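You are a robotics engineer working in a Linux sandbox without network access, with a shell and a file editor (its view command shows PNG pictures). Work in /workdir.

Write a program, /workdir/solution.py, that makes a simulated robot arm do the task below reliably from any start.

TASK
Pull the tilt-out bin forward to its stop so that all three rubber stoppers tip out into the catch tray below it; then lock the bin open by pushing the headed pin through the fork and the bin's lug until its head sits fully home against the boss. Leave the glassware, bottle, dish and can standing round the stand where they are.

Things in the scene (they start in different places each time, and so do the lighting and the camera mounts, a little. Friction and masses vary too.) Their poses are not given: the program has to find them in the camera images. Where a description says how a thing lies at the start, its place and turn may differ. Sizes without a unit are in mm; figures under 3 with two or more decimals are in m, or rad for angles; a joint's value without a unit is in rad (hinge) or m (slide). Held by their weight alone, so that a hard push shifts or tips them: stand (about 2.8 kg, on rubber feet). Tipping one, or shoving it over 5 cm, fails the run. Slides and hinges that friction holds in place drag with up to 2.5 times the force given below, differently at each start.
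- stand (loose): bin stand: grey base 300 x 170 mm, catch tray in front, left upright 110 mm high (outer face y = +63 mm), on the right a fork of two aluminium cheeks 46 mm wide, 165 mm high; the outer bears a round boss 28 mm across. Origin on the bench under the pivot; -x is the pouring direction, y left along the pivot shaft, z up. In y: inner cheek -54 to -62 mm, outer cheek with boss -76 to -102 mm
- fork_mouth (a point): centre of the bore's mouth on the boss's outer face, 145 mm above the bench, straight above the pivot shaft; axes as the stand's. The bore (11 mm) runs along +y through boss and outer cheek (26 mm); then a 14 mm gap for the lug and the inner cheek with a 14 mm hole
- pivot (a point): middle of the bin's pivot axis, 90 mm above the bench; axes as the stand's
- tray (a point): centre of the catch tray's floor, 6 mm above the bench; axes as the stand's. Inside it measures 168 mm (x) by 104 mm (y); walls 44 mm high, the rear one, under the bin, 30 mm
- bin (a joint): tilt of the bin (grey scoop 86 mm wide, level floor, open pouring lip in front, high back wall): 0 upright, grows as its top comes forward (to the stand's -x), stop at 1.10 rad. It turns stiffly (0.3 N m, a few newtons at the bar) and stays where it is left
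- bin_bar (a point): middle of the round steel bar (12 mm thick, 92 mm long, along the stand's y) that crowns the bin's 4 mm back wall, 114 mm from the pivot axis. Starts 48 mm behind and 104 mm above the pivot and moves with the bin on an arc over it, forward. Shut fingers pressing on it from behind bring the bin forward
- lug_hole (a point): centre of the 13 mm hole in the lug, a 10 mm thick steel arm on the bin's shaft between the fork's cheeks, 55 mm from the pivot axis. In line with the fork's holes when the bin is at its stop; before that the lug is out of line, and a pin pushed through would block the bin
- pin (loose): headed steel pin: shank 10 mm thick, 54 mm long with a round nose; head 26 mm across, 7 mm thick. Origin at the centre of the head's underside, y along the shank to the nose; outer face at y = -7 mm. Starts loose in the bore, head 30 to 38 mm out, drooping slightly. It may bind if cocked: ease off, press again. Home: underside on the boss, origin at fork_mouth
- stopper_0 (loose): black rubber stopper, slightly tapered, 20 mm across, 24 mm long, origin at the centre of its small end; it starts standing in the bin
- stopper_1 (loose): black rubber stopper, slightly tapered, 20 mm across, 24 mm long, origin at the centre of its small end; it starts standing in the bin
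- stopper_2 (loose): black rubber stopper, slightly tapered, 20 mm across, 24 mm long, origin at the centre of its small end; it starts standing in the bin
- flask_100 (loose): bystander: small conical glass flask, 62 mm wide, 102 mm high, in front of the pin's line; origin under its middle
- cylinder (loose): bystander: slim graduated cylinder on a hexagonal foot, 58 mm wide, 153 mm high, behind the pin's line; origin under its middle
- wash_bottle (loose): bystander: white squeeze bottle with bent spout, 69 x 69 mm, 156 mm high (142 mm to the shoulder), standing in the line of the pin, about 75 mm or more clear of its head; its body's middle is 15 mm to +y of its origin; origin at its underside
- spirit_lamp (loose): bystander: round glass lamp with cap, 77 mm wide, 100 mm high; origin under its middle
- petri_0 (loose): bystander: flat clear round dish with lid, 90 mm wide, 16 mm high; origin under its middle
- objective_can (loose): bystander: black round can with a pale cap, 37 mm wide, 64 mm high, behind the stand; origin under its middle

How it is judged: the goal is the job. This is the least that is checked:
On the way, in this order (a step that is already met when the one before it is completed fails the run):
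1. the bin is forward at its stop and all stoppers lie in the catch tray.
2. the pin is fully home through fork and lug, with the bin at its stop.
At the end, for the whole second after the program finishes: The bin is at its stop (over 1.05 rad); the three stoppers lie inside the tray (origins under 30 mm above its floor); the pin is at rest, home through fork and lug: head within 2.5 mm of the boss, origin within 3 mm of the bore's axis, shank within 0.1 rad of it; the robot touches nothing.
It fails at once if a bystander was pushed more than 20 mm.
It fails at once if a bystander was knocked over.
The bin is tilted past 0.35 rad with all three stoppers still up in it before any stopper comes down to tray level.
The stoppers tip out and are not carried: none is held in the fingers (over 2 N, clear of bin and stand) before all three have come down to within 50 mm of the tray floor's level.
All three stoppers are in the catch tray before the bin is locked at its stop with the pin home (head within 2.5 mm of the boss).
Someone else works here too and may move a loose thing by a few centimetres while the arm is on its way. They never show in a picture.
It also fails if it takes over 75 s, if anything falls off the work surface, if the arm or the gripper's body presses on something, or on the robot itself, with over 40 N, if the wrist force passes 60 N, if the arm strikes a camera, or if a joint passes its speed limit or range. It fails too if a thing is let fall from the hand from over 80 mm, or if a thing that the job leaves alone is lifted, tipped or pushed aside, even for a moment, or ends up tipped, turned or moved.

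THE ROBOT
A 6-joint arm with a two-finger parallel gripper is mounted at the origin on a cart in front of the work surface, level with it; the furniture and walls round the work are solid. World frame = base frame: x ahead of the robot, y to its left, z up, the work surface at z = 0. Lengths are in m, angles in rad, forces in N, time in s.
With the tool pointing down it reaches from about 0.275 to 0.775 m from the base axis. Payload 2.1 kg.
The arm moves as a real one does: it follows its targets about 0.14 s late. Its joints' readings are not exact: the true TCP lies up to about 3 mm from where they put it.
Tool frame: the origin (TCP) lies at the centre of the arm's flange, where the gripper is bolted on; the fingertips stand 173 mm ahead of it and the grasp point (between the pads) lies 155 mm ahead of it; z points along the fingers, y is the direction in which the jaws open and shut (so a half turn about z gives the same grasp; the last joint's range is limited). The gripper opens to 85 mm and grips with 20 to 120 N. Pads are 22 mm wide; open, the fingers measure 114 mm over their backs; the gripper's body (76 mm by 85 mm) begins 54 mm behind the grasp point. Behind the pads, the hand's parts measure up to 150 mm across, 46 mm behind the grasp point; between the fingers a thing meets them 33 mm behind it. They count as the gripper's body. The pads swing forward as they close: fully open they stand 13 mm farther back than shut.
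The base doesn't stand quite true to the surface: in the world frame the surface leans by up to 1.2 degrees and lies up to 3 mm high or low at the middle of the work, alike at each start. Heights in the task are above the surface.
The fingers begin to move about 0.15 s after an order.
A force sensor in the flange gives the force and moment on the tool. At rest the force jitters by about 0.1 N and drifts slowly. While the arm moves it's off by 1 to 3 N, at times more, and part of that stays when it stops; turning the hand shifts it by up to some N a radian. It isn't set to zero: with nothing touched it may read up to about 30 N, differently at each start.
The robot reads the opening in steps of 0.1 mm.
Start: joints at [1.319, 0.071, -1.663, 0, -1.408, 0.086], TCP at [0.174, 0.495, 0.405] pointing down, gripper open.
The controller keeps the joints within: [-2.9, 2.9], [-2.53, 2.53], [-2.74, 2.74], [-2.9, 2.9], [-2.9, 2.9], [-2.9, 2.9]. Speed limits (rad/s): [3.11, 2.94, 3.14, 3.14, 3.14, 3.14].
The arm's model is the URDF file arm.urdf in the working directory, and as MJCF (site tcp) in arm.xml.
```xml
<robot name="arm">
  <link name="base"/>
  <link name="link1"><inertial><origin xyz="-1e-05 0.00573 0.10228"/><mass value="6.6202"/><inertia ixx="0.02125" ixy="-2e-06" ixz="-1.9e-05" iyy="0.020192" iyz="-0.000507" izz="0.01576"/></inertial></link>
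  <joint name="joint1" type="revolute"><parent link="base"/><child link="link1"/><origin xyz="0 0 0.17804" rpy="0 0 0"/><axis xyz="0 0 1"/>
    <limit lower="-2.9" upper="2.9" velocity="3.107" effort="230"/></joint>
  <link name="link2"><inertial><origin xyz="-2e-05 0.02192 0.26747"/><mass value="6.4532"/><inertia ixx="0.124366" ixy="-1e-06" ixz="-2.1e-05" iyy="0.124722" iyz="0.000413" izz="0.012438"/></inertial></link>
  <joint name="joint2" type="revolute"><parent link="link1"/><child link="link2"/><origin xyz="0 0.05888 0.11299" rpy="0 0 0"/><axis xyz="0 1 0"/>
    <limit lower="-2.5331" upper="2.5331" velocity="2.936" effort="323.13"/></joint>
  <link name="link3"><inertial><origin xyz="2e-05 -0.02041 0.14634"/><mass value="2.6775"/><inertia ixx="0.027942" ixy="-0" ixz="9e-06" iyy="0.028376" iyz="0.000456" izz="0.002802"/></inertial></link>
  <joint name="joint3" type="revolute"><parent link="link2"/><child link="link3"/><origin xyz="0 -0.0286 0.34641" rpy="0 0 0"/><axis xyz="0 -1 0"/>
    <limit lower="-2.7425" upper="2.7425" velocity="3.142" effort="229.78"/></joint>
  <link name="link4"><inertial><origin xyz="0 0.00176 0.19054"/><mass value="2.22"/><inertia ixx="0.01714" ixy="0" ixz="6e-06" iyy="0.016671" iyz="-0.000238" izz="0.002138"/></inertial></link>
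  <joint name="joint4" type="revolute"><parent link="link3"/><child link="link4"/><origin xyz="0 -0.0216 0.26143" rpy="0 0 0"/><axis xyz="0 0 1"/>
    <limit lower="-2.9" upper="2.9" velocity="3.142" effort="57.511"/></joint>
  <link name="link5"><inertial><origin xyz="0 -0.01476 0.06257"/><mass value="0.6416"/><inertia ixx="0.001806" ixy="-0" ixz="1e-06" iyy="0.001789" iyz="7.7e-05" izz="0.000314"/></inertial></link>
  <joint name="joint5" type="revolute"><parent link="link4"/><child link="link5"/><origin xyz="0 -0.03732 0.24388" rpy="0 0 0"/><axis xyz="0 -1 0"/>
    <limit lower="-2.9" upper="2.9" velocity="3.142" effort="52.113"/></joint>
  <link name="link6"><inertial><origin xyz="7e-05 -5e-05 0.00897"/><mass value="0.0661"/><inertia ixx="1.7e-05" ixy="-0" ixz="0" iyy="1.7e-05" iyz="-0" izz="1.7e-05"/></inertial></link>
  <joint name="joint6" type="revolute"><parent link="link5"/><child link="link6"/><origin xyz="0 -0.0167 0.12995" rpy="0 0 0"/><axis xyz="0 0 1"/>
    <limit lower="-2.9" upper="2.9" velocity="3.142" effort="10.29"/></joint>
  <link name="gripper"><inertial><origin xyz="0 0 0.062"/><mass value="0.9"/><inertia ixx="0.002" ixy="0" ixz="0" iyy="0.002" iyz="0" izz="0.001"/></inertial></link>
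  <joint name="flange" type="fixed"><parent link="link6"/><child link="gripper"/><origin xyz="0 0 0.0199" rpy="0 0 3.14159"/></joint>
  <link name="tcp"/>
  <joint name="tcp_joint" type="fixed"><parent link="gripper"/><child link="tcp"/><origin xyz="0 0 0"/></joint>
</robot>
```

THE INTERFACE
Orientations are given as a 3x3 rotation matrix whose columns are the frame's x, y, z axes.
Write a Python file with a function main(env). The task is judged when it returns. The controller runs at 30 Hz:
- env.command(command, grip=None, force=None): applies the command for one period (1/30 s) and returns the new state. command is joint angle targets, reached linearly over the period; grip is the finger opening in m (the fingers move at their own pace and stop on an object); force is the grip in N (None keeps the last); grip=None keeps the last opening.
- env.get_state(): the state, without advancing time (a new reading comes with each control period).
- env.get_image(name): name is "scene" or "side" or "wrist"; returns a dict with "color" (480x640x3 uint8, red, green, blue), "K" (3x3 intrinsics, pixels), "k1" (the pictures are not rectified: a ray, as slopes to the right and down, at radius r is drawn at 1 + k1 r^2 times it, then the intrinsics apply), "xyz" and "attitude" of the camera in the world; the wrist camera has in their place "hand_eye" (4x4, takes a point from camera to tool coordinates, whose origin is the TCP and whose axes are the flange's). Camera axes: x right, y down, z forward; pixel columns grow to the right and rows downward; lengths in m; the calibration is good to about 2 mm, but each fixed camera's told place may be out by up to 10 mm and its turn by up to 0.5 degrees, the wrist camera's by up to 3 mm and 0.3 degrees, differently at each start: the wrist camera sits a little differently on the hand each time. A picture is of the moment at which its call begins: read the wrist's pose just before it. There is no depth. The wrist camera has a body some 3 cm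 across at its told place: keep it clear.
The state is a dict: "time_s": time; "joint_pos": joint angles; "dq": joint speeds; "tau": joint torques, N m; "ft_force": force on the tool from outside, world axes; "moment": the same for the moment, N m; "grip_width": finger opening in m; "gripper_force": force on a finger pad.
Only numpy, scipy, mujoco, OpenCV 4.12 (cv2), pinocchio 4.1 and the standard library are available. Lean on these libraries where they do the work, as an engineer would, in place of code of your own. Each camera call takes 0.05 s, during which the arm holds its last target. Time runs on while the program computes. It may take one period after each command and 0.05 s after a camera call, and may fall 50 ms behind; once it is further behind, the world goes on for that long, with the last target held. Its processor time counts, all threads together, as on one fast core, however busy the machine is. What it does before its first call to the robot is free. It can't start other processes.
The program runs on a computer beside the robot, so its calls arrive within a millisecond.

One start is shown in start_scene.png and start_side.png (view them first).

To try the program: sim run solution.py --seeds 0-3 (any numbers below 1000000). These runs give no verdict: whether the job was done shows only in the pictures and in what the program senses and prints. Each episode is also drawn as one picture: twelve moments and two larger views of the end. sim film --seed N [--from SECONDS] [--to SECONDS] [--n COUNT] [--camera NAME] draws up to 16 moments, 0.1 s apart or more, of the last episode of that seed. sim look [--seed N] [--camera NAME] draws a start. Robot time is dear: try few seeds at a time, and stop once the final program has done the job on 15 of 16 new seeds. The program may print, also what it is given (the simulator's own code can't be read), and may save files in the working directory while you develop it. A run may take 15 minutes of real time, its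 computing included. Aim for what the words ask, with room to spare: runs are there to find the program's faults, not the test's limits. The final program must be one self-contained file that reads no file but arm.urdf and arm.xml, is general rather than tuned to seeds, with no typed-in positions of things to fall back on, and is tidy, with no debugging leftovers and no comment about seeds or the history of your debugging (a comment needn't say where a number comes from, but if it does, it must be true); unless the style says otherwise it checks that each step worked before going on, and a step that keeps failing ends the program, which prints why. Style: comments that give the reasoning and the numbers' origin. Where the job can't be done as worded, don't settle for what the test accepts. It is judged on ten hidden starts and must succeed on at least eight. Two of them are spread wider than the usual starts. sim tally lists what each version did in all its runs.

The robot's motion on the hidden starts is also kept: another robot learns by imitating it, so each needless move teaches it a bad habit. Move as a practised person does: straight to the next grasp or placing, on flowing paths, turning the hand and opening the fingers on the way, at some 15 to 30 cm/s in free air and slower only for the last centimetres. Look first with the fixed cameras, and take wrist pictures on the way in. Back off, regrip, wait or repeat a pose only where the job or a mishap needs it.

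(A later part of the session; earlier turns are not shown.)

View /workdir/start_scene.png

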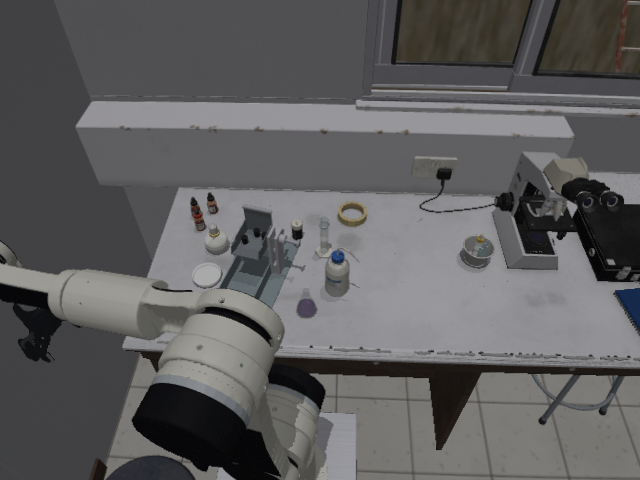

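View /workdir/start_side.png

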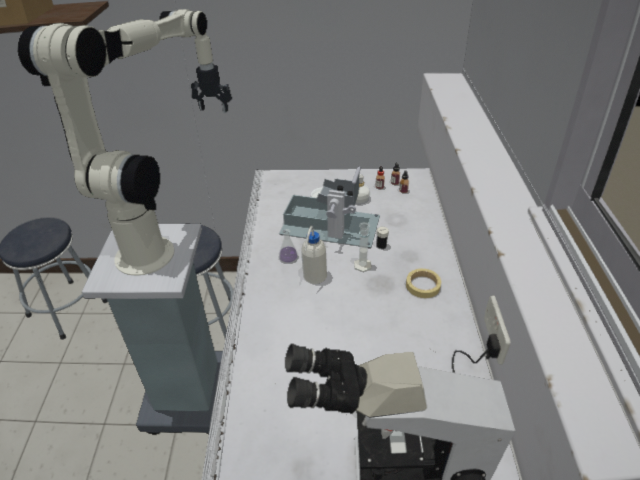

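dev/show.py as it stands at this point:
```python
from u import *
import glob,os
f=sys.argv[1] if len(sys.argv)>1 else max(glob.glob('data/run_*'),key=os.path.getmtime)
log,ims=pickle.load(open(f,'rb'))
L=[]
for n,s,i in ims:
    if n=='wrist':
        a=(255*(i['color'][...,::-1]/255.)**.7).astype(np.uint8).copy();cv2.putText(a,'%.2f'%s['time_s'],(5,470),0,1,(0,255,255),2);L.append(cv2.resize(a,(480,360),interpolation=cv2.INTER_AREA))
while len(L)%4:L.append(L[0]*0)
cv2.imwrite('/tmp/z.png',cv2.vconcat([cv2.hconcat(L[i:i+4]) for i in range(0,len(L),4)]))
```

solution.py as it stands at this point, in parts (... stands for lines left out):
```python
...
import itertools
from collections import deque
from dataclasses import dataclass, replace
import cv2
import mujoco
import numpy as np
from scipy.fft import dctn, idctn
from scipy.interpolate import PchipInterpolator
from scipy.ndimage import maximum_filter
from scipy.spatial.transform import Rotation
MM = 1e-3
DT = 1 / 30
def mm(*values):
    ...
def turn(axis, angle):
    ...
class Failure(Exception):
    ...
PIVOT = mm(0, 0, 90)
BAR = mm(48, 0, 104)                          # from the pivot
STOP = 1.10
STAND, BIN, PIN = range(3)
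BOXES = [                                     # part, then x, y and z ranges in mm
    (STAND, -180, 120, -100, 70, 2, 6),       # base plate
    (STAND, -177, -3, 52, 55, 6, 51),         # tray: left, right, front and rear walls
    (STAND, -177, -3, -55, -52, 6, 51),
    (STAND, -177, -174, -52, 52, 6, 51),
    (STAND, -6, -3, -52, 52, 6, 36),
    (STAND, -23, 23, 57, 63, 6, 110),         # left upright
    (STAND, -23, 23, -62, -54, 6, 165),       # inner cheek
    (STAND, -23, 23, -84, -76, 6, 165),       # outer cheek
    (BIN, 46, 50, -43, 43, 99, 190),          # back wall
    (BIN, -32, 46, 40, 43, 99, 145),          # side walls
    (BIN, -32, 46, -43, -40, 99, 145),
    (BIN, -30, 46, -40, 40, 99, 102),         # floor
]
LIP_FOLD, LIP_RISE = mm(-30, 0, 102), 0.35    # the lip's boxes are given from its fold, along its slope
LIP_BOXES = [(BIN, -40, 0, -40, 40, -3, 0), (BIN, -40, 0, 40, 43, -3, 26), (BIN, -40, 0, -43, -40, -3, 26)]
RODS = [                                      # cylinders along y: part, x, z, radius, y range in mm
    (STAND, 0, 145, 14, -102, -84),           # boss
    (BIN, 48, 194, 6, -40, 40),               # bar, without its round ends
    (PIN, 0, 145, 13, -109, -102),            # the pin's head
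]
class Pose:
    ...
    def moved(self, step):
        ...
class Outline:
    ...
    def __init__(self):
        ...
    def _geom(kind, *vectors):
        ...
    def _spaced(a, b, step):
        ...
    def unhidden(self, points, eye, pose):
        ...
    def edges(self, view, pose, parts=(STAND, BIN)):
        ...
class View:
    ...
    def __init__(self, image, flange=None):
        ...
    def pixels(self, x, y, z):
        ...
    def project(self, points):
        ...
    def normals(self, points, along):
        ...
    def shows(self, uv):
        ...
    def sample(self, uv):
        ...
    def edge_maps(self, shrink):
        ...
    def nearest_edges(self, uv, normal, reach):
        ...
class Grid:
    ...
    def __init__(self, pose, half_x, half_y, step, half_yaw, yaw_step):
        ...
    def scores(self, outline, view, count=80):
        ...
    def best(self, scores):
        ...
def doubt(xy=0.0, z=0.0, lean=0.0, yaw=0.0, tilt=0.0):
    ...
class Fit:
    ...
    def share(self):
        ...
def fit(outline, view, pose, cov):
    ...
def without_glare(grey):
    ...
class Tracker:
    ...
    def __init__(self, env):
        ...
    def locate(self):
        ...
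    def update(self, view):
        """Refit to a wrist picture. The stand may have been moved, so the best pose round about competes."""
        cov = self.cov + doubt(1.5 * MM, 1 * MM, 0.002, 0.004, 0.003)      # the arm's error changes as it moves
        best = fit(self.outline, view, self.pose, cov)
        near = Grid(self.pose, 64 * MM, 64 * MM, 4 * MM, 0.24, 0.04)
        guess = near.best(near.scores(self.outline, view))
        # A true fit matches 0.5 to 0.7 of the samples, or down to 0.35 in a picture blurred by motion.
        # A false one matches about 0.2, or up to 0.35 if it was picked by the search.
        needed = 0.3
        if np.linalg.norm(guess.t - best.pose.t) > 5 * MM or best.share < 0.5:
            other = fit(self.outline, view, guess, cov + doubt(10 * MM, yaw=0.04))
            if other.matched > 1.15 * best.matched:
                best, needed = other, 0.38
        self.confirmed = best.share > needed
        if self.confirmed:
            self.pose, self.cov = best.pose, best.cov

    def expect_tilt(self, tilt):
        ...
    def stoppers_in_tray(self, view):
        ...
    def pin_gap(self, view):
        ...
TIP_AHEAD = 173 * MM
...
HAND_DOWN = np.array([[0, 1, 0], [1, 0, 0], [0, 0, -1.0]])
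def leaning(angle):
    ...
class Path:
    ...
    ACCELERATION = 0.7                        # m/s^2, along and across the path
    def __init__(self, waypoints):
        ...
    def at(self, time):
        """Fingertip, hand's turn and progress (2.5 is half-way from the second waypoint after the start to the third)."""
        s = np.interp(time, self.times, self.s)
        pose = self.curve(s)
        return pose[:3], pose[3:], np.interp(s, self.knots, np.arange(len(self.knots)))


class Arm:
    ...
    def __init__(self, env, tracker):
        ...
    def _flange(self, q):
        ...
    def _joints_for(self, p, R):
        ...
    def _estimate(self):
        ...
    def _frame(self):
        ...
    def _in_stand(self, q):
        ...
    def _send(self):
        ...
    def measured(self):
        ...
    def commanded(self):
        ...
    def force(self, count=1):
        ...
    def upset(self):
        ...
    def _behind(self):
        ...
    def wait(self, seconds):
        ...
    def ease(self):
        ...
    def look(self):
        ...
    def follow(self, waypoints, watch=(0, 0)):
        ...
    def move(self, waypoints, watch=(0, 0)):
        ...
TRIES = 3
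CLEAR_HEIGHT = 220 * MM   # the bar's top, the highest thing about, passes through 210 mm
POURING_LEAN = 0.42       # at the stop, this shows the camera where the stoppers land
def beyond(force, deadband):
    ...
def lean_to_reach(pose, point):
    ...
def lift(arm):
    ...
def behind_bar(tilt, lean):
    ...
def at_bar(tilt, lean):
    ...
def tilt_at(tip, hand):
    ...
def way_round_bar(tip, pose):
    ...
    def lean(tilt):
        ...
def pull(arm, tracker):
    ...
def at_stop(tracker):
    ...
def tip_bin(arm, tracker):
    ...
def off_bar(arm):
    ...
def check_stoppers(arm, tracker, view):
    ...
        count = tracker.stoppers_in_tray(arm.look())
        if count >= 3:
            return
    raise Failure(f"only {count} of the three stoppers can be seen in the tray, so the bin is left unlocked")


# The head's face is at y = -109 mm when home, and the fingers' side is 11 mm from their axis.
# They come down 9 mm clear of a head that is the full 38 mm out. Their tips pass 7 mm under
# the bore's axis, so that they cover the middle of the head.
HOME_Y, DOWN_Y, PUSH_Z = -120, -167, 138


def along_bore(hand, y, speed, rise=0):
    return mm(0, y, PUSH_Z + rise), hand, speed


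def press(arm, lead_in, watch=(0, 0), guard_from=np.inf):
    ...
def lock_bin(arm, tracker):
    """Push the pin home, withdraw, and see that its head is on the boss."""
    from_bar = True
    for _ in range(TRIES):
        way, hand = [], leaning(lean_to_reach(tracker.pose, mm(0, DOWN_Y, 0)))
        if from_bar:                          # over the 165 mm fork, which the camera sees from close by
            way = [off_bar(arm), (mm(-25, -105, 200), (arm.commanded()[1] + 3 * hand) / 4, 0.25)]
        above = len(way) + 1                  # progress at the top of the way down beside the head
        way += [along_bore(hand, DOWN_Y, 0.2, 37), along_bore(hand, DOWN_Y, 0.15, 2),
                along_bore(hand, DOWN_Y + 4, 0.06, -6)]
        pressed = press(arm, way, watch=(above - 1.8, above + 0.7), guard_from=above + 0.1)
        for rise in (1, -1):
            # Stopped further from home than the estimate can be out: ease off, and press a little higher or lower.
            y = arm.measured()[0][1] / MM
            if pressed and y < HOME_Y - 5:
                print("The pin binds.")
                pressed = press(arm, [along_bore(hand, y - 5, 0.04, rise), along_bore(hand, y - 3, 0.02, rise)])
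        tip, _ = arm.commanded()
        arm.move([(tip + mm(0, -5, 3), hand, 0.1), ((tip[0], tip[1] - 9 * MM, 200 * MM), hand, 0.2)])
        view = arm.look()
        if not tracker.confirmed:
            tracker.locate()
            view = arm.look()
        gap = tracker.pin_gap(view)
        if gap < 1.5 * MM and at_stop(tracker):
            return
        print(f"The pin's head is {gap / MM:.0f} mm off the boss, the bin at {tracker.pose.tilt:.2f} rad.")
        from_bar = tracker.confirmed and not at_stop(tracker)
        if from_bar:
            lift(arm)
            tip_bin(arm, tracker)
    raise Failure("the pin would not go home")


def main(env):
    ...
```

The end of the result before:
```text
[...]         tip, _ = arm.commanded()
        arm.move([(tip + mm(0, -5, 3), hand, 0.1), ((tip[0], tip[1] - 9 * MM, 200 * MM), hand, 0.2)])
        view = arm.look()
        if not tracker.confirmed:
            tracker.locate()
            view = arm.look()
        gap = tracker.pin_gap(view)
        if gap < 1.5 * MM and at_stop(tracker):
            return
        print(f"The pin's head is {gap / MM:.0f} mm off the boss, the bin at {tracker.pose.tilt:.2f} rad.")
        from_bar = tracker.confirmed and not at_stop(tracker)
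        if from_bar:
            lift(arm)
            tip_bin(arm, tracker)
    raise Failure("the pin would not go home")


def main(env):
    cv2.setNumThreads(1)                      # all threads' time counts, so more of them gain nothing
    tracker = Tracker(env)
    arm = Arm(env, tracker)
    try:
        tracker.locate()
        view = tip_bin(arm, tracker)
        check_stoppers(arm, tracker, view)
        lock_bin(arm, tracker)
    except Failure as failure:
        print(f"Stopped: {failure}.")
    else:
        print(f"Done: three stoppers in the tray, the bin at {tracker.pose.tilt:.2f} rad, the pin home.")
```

```bash
cd /workdir; python - <<'E'
s=open('dev/dbg.py').read()
s=s.replace("come down 9 mm clear","come down 7 mm clear").replace("-120, -167, 138","-120, -165, 138").replace("DOWN_Y + 4","DOWN_Y + 3")
s=s.replace("A false one matches about 0.2, or up to 0.35 if it was picked by the search.","A false one matches about 0.2; picked by the search it does better, but seldom passes 0.35.")
s=s.replace("progress (2.5 is half-way from the second waypoint after the start to the third).","progress (0 at the start, n at the n-th waypoint after it).")
open('dev/dbg.py','w').write(s)
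open('solution.py','w').write(''.join(l for l in s.splitlines(True) if '#DBG' not in l))
E
sim run solution.py --seeds 300-307 | tee /tmp/r1.txt
```

```text
seed 300: ran (11.51 s, 0.12 s of it while the program computed)
  peaks (forces smoothed over 0.04 s; joint_speed as a share of its limit): {'wrist_N': 13.47, 'joint_speed': 0.32}
  printed:
    Done: three stoppers in the tray, the bin at 1.10 rad, the pin home.
seed 301: ran (12.38 s, 0.32 s of it while the program computed)
  peaks (forces smoothed over 0.04 s; joint_speed as a share of its limit): {'wrist_N': 13.12, 'joint_speed': 0.4}
  printed:
    Done: three stoppers in the tray, the bin at 1.11 rad, the pin home.
seed 302: ran (11.85 s, 0.23 s of it while the program computed)
  peaks (forces smoothed over 0.04 s; joint_speed as a share of its limit): {'wrist_N': 12.31, 'joint_speed': 0.35}
  printed:
    Done: three stoppers in the tray, the bin at 1.10 rad, the pin home.
seed 303: ran (11.99 s, 0.38 s of it while the program computed)
  peaks (forces smoothed over 0.04 s; joint_speed as a share of its limit): {'wrist_N': 13.08, 'joint_speed': 0.36}
  printed:
    Done: three stoppers in the tray, the bin at 1.11 rad, the pin home.
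seed 304: ran (11.01 s, 0.29 s of it while the program computed)
  peaks (forces smoothed over 0.04 s; joint_speed as a share of its limit): {'wrist_N': 13.35, 'joint_speed': 0.33}
  printed:
    Done: three stoppers in the tray, the bin at 1.10 rad, the pin home.
seed 305: ran (11.59 s, 0.16 s of it while the program computed)
  peaks (forces smoothed over 0.04 s; joint_speed as a share of its limit): {'wrist_N': 12.47, 'joint_speed': 0.35}
  printed:
    Done: three stoppers in the tray, the bin at 1.10 rad, the pin home.
seed 306: ran (11.71 s, 0.12 s of it while the program computed)
  peaks (forces smoothed over 0.04 s; joint_speed as a share of its limit): {'wrist_N': 12.23, 'joint_speed': 0.4}
  printed:
    Done: three stoppers in the tray, the bin at 1.11 rad, the pin home.
seed 307: ran (11.51 s, 0.33 s of it while the program computed)
  peaks (forces smoothed over 0.04 s; joint_speed as a share of its limit): {'wrist_N': 13.3, 'joint_speed': 0.37}
  printed:
    Done: three stoppers in the tray, the bin at 1.11 rad, the pin home.
seed 300 drawn, picture: /workdir/pics/film_50_300.png
seed 301 drawn, picture: /workdir/pics/film_50_301.png
seed 302 drawn, picture: /workdir/pics/film_50_302.png
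seed 303 drawn, picture: /workdir/pics/film_50_303.png
seed 304 drawn, picture: /workdir/pics/film_50_304.png
seed 305 drawn, picture: /workdir/pics/film_50_305.png
seed 306 drawn, picture: /workdir/pics/film_50_306.png
seed 307 drawn, picture: /workdir/pics/film_50_307.png
8 run
```

```bash
cd /workdir; sim run solution.py --seeds 5308-5315 | tee /tmp/r2.txt | grep -v drawn; cat /tmp/r1.txt /tmp/r2.txt | grep -o '/workdir/pics.*png' > /tmp/l.txt; python -c "
import cv2,numpy as np
L=[]
for f in open('/tmp/l.txt'):
    a=cv2.imread(f.strip());w=a[675:975,130:370];s=cv2.resize(a[805:980,840:1010],(290,300),interpolation=cv2.INTER_CUBIC)
    t=cv2.hconcat([w,s]);cv2.putText(t,f.strip().split('_')[-1][:-4],(5,290),0,.7,(0,255,255),2);L.append(t)
cv2.imwrite('/tmp/z.png',cv2.vconcat([cv2.hconcat(L[i:i+4]) for i in range(0,16,4)]))"
```

View /tmp/z.png

```text
seed 5308: ran (11.87 s, 0.46 s of it while the program computed)
  peaks (forces smoothed over 0.04 s; joint_speed as a share of its limit): {'wrist_N': 12.55, 'joint_speed': 0.39}
  printed:
    Done: three stoppers in the tray, the bin at 1.11 rad, the pin home.
seed 5309: ran (11.56 s, 0.34 s of it while the program computed)
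  peaks (forces smoothed over 0.04 s; joint_speed as a share of its limit): {'wrist_N': 11.58, 'joint_speed': 0.36}
  printed:
    Done: three stoppers in the tray, the bin at 1.10 rad, the pin home.
seed 5310: ran (12.9 s, 0.3 s of it while the program computed)
  peaks (forces smoothed over 0.04 s; joint_speed as a share of its limit): {'wrist_N': 11.31, 'joint_speed': 0.38}
  printed:
    Done: three stoppers in the tray, the bin at 1.11 rad, the pin home.
seed 5311: ran (11.23 s, 0.2 s of it while the program computed)
  peaks (forces smoothed over 0.04 s; joint_speed as a share of its limit): {'wrist_N': 12.66, 'joint_speed': 0.34}
  printed:
    Done: three stoppers in the tray, the bin at 1.09 rad, the pin home.
seed 5312: ran (11.44 s, 0.07 s of it while the program computed)
  peaks (forces smoothed over 0.04 s; joint_speed as a share of its limit): {'wrist_N': 12.36, 'joint_speed': 0.35}
  printed:
    Done: three stoppers in the tray, the bin at 1.10 rad, the pin home.
seed 5313: ran (11.82 s, 0.35 s of it while the program computed)
  peaks (forces smoothed over 0.04 s; joint_speed as a share of its limit): {'wrist_N': 13.52, 'joint_speed': 0.34}
  printed:
    Done: three stoppers in the tray, the bin at 1.10 rad, the pin home.
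seed 5314: ran (11.32 s, 0.2 s of it while the program computed)
  peaks (forces smoothed over 0.04 s; joint_speed as a share of its limit): {'wrist_N': 12.07, 'joint_speed': 0.34}
  printed:
    Done: three stoppers in the tray, the bin at 1.11 rad, the pin home.
seed 5315: ran (11.8 s, 0.25 s of it while the program computed)
  peaks (forces smoothed over 0.04 s; joint_speed as a share of its limit): {'wrist_N': 11.26, 'joint_speed': 0.37}
  printed:
    Done: three stoppers in the tray, the bin at 1.10 rad, the pin home.
8 run
```

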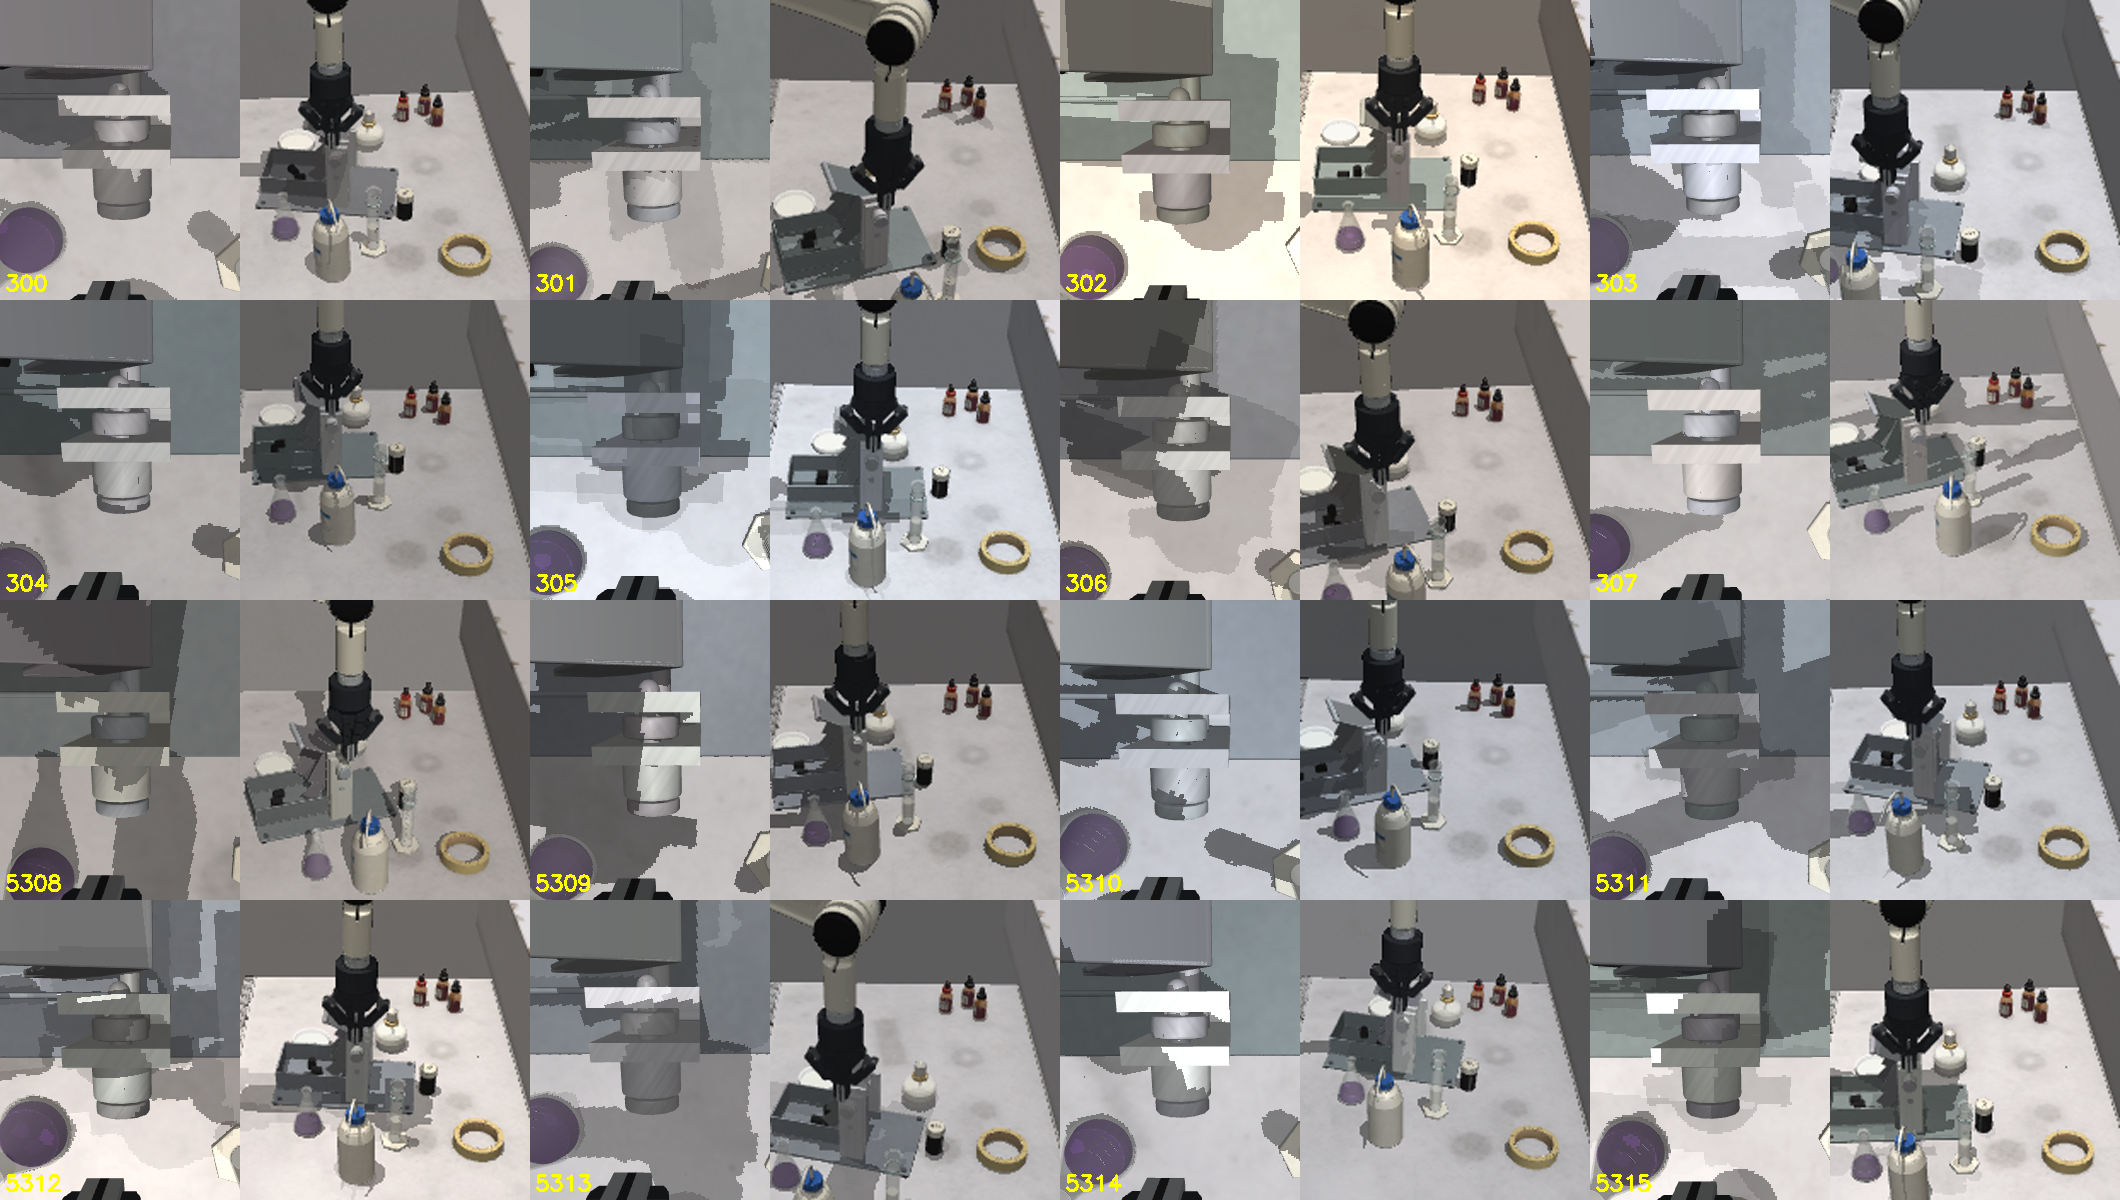

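```bash
cd /workdir; sim film --seed 5310 --from 3 --to 12 --n 16 --camera wrist | tee /tmp/f.txt; cp $(grep -o '/workdir/pics.*png' /tmp/f.txt) /tmp/z.png; grep -n -i 'dbg\|seed\|print(' solution.py; sim tally solution.py | tail -5
```

View /tmp/z.png

```text
picture: /workdir/pics/part_0_5310.png
646:        print("The bin is not yet at its stop.")
724:                print("The pin binds.")
735:        print(f"The pin's head is {gap / MM:.0f} mm off the boss, the bin at {tracker.pose.tilt:.2f} rad.")
753:        print(f"Stopped: {failure}.")
755:        print(f"Done: three stoppers in the tray, the bin at {tracker.pose.tilt:.2f} rad, the pin home.")
version 8, dev/rec.py: 4 runs, on seeds 2-3,7-8; peak wrist force 14 N, highest fall 30 mm, largest shift of a thing to be left alone 1 mm
version 9, dev/rec.py: 1 runs, on seeds 9; peak wrist force 13 N, highest fall 25 mm, largest shift of a thing to be left alone 0 mm
version 10, dev/rec.py: 1 runs, on seeds 10; peak wrist force 14 N, highest fall 29 mm, largest shift of a thing to be left alone 0 mm
version 11, dev/rec.py: 8 runs, on seeds 10,100-106; peak wrist force 15 N, highest fall 72 mm, largest shift of a thing to be left alone 1 mm
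version 12, solution.py as it stands: 16 runs, on seeds 300-307,5308-5315; peak wrist force 14 N, highest fall 62 mm, largest shift of a thing to be left alone 1 mm
```

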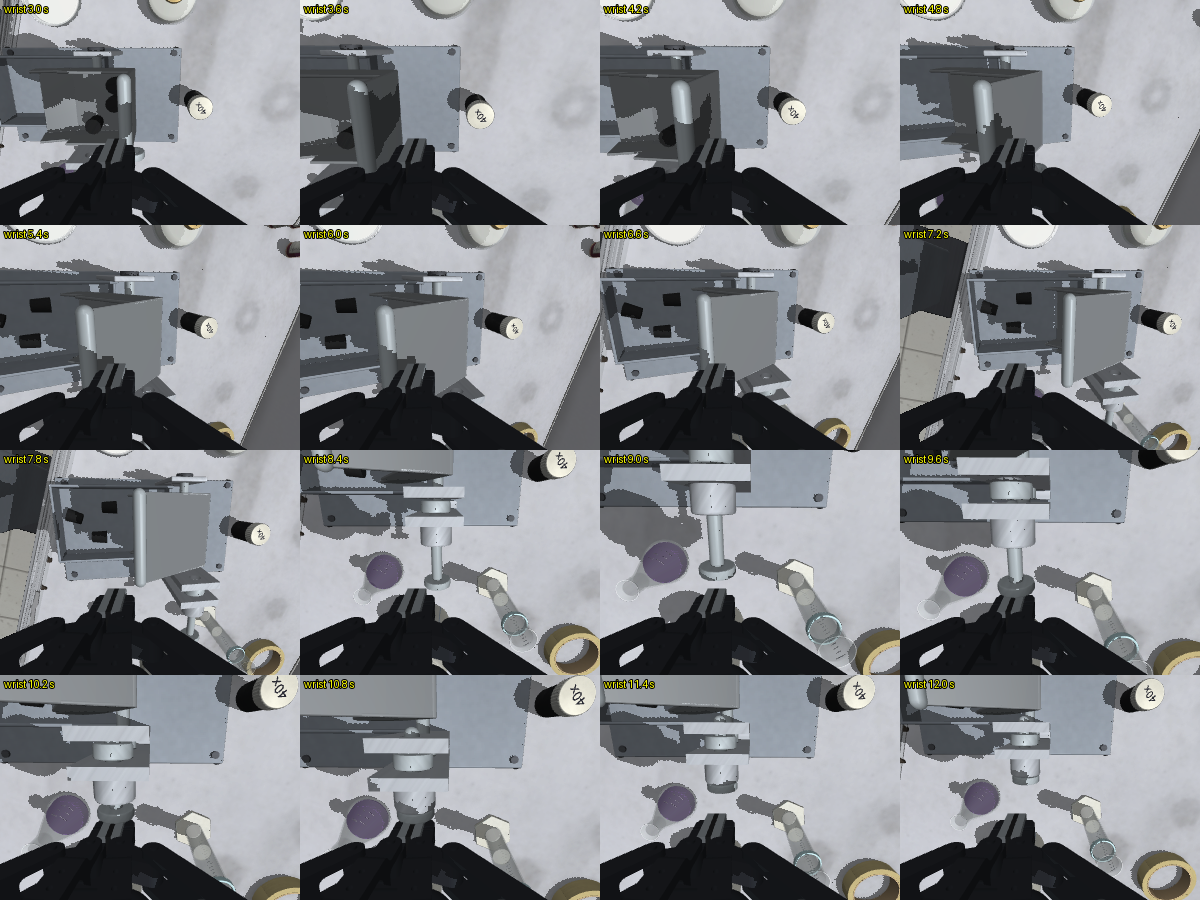

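```bash
cd /workdir; sim tally
```

```text
version 1, dev/snap.py: 2 runs, on seeds 0-1; peak wrist force 0 N, highest fall 0 mm, largest shift of a thing to be left alone 0 mm
version 2, dev/survey.py: 1 runs, on seeds 0; peak wrist force 1 N, highest fall 0 mm, largest shift of a thing to be left alone 0 mm
version 3, dev/survey2.py: 1 runs, on seeds 0; peak wrist force 3 N, highest fall 0 mm, largest shift of a thing to be left alone 0 mm
version 4, dev/snap.py: 16 runs, on seeds 20-35; peak wrist force 0 N, highest fall 0 mm, largest shift of a thing to be left alone 1 mm
version 5, dev/rec.py: 1 runs, on seeds 1; peak wrist force 22 N, highest fall 26 mm, largest shift of a thing to be left alone 0 mm
version 6, dev/rec.py: 1 runs, on seeds 1; peak wrist force 18 N, highest fall 22 mm, largest shift of a thing to be left alone 0 mm
version 7, dev/rec.py: 6 runs, on seeds 2-7; peak wrist force 20 N, highest fall 50 mm, largest shift of a thing to be left alone 1 mm
version 8, dev/rec.py: 4 runs, on seeds 2-3,7-8; peak wrist force 14 N, highest fall 30 mm, largest shift of a thing to be left alone 1 mm
version 9, dev/rec.py: 1 runs, on seeds 9; peak wrist force 13 N, highest fall 25 mm, largest shift of a thing to be left alone 0 mm
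version 10, dev/rec.py: 1 runs, on seeds 10; peak wrist force 14 N, highest fall 29 mm, largest shift of a thing to be left alone 0 mm
version 11, dev/rec.py: 8 runs, on seeds 10,100-106; peak wrist force 15 N, highest fall 72 mm, largest shift of a thing to be left alone 1 mm
version 12, solution.py as it stands: 16 runs, on seeds 300-307,5308-5315; peak wrist force 14 N, highest fall 62 mm, largest shift of a thing to be left alone 1 mm
```

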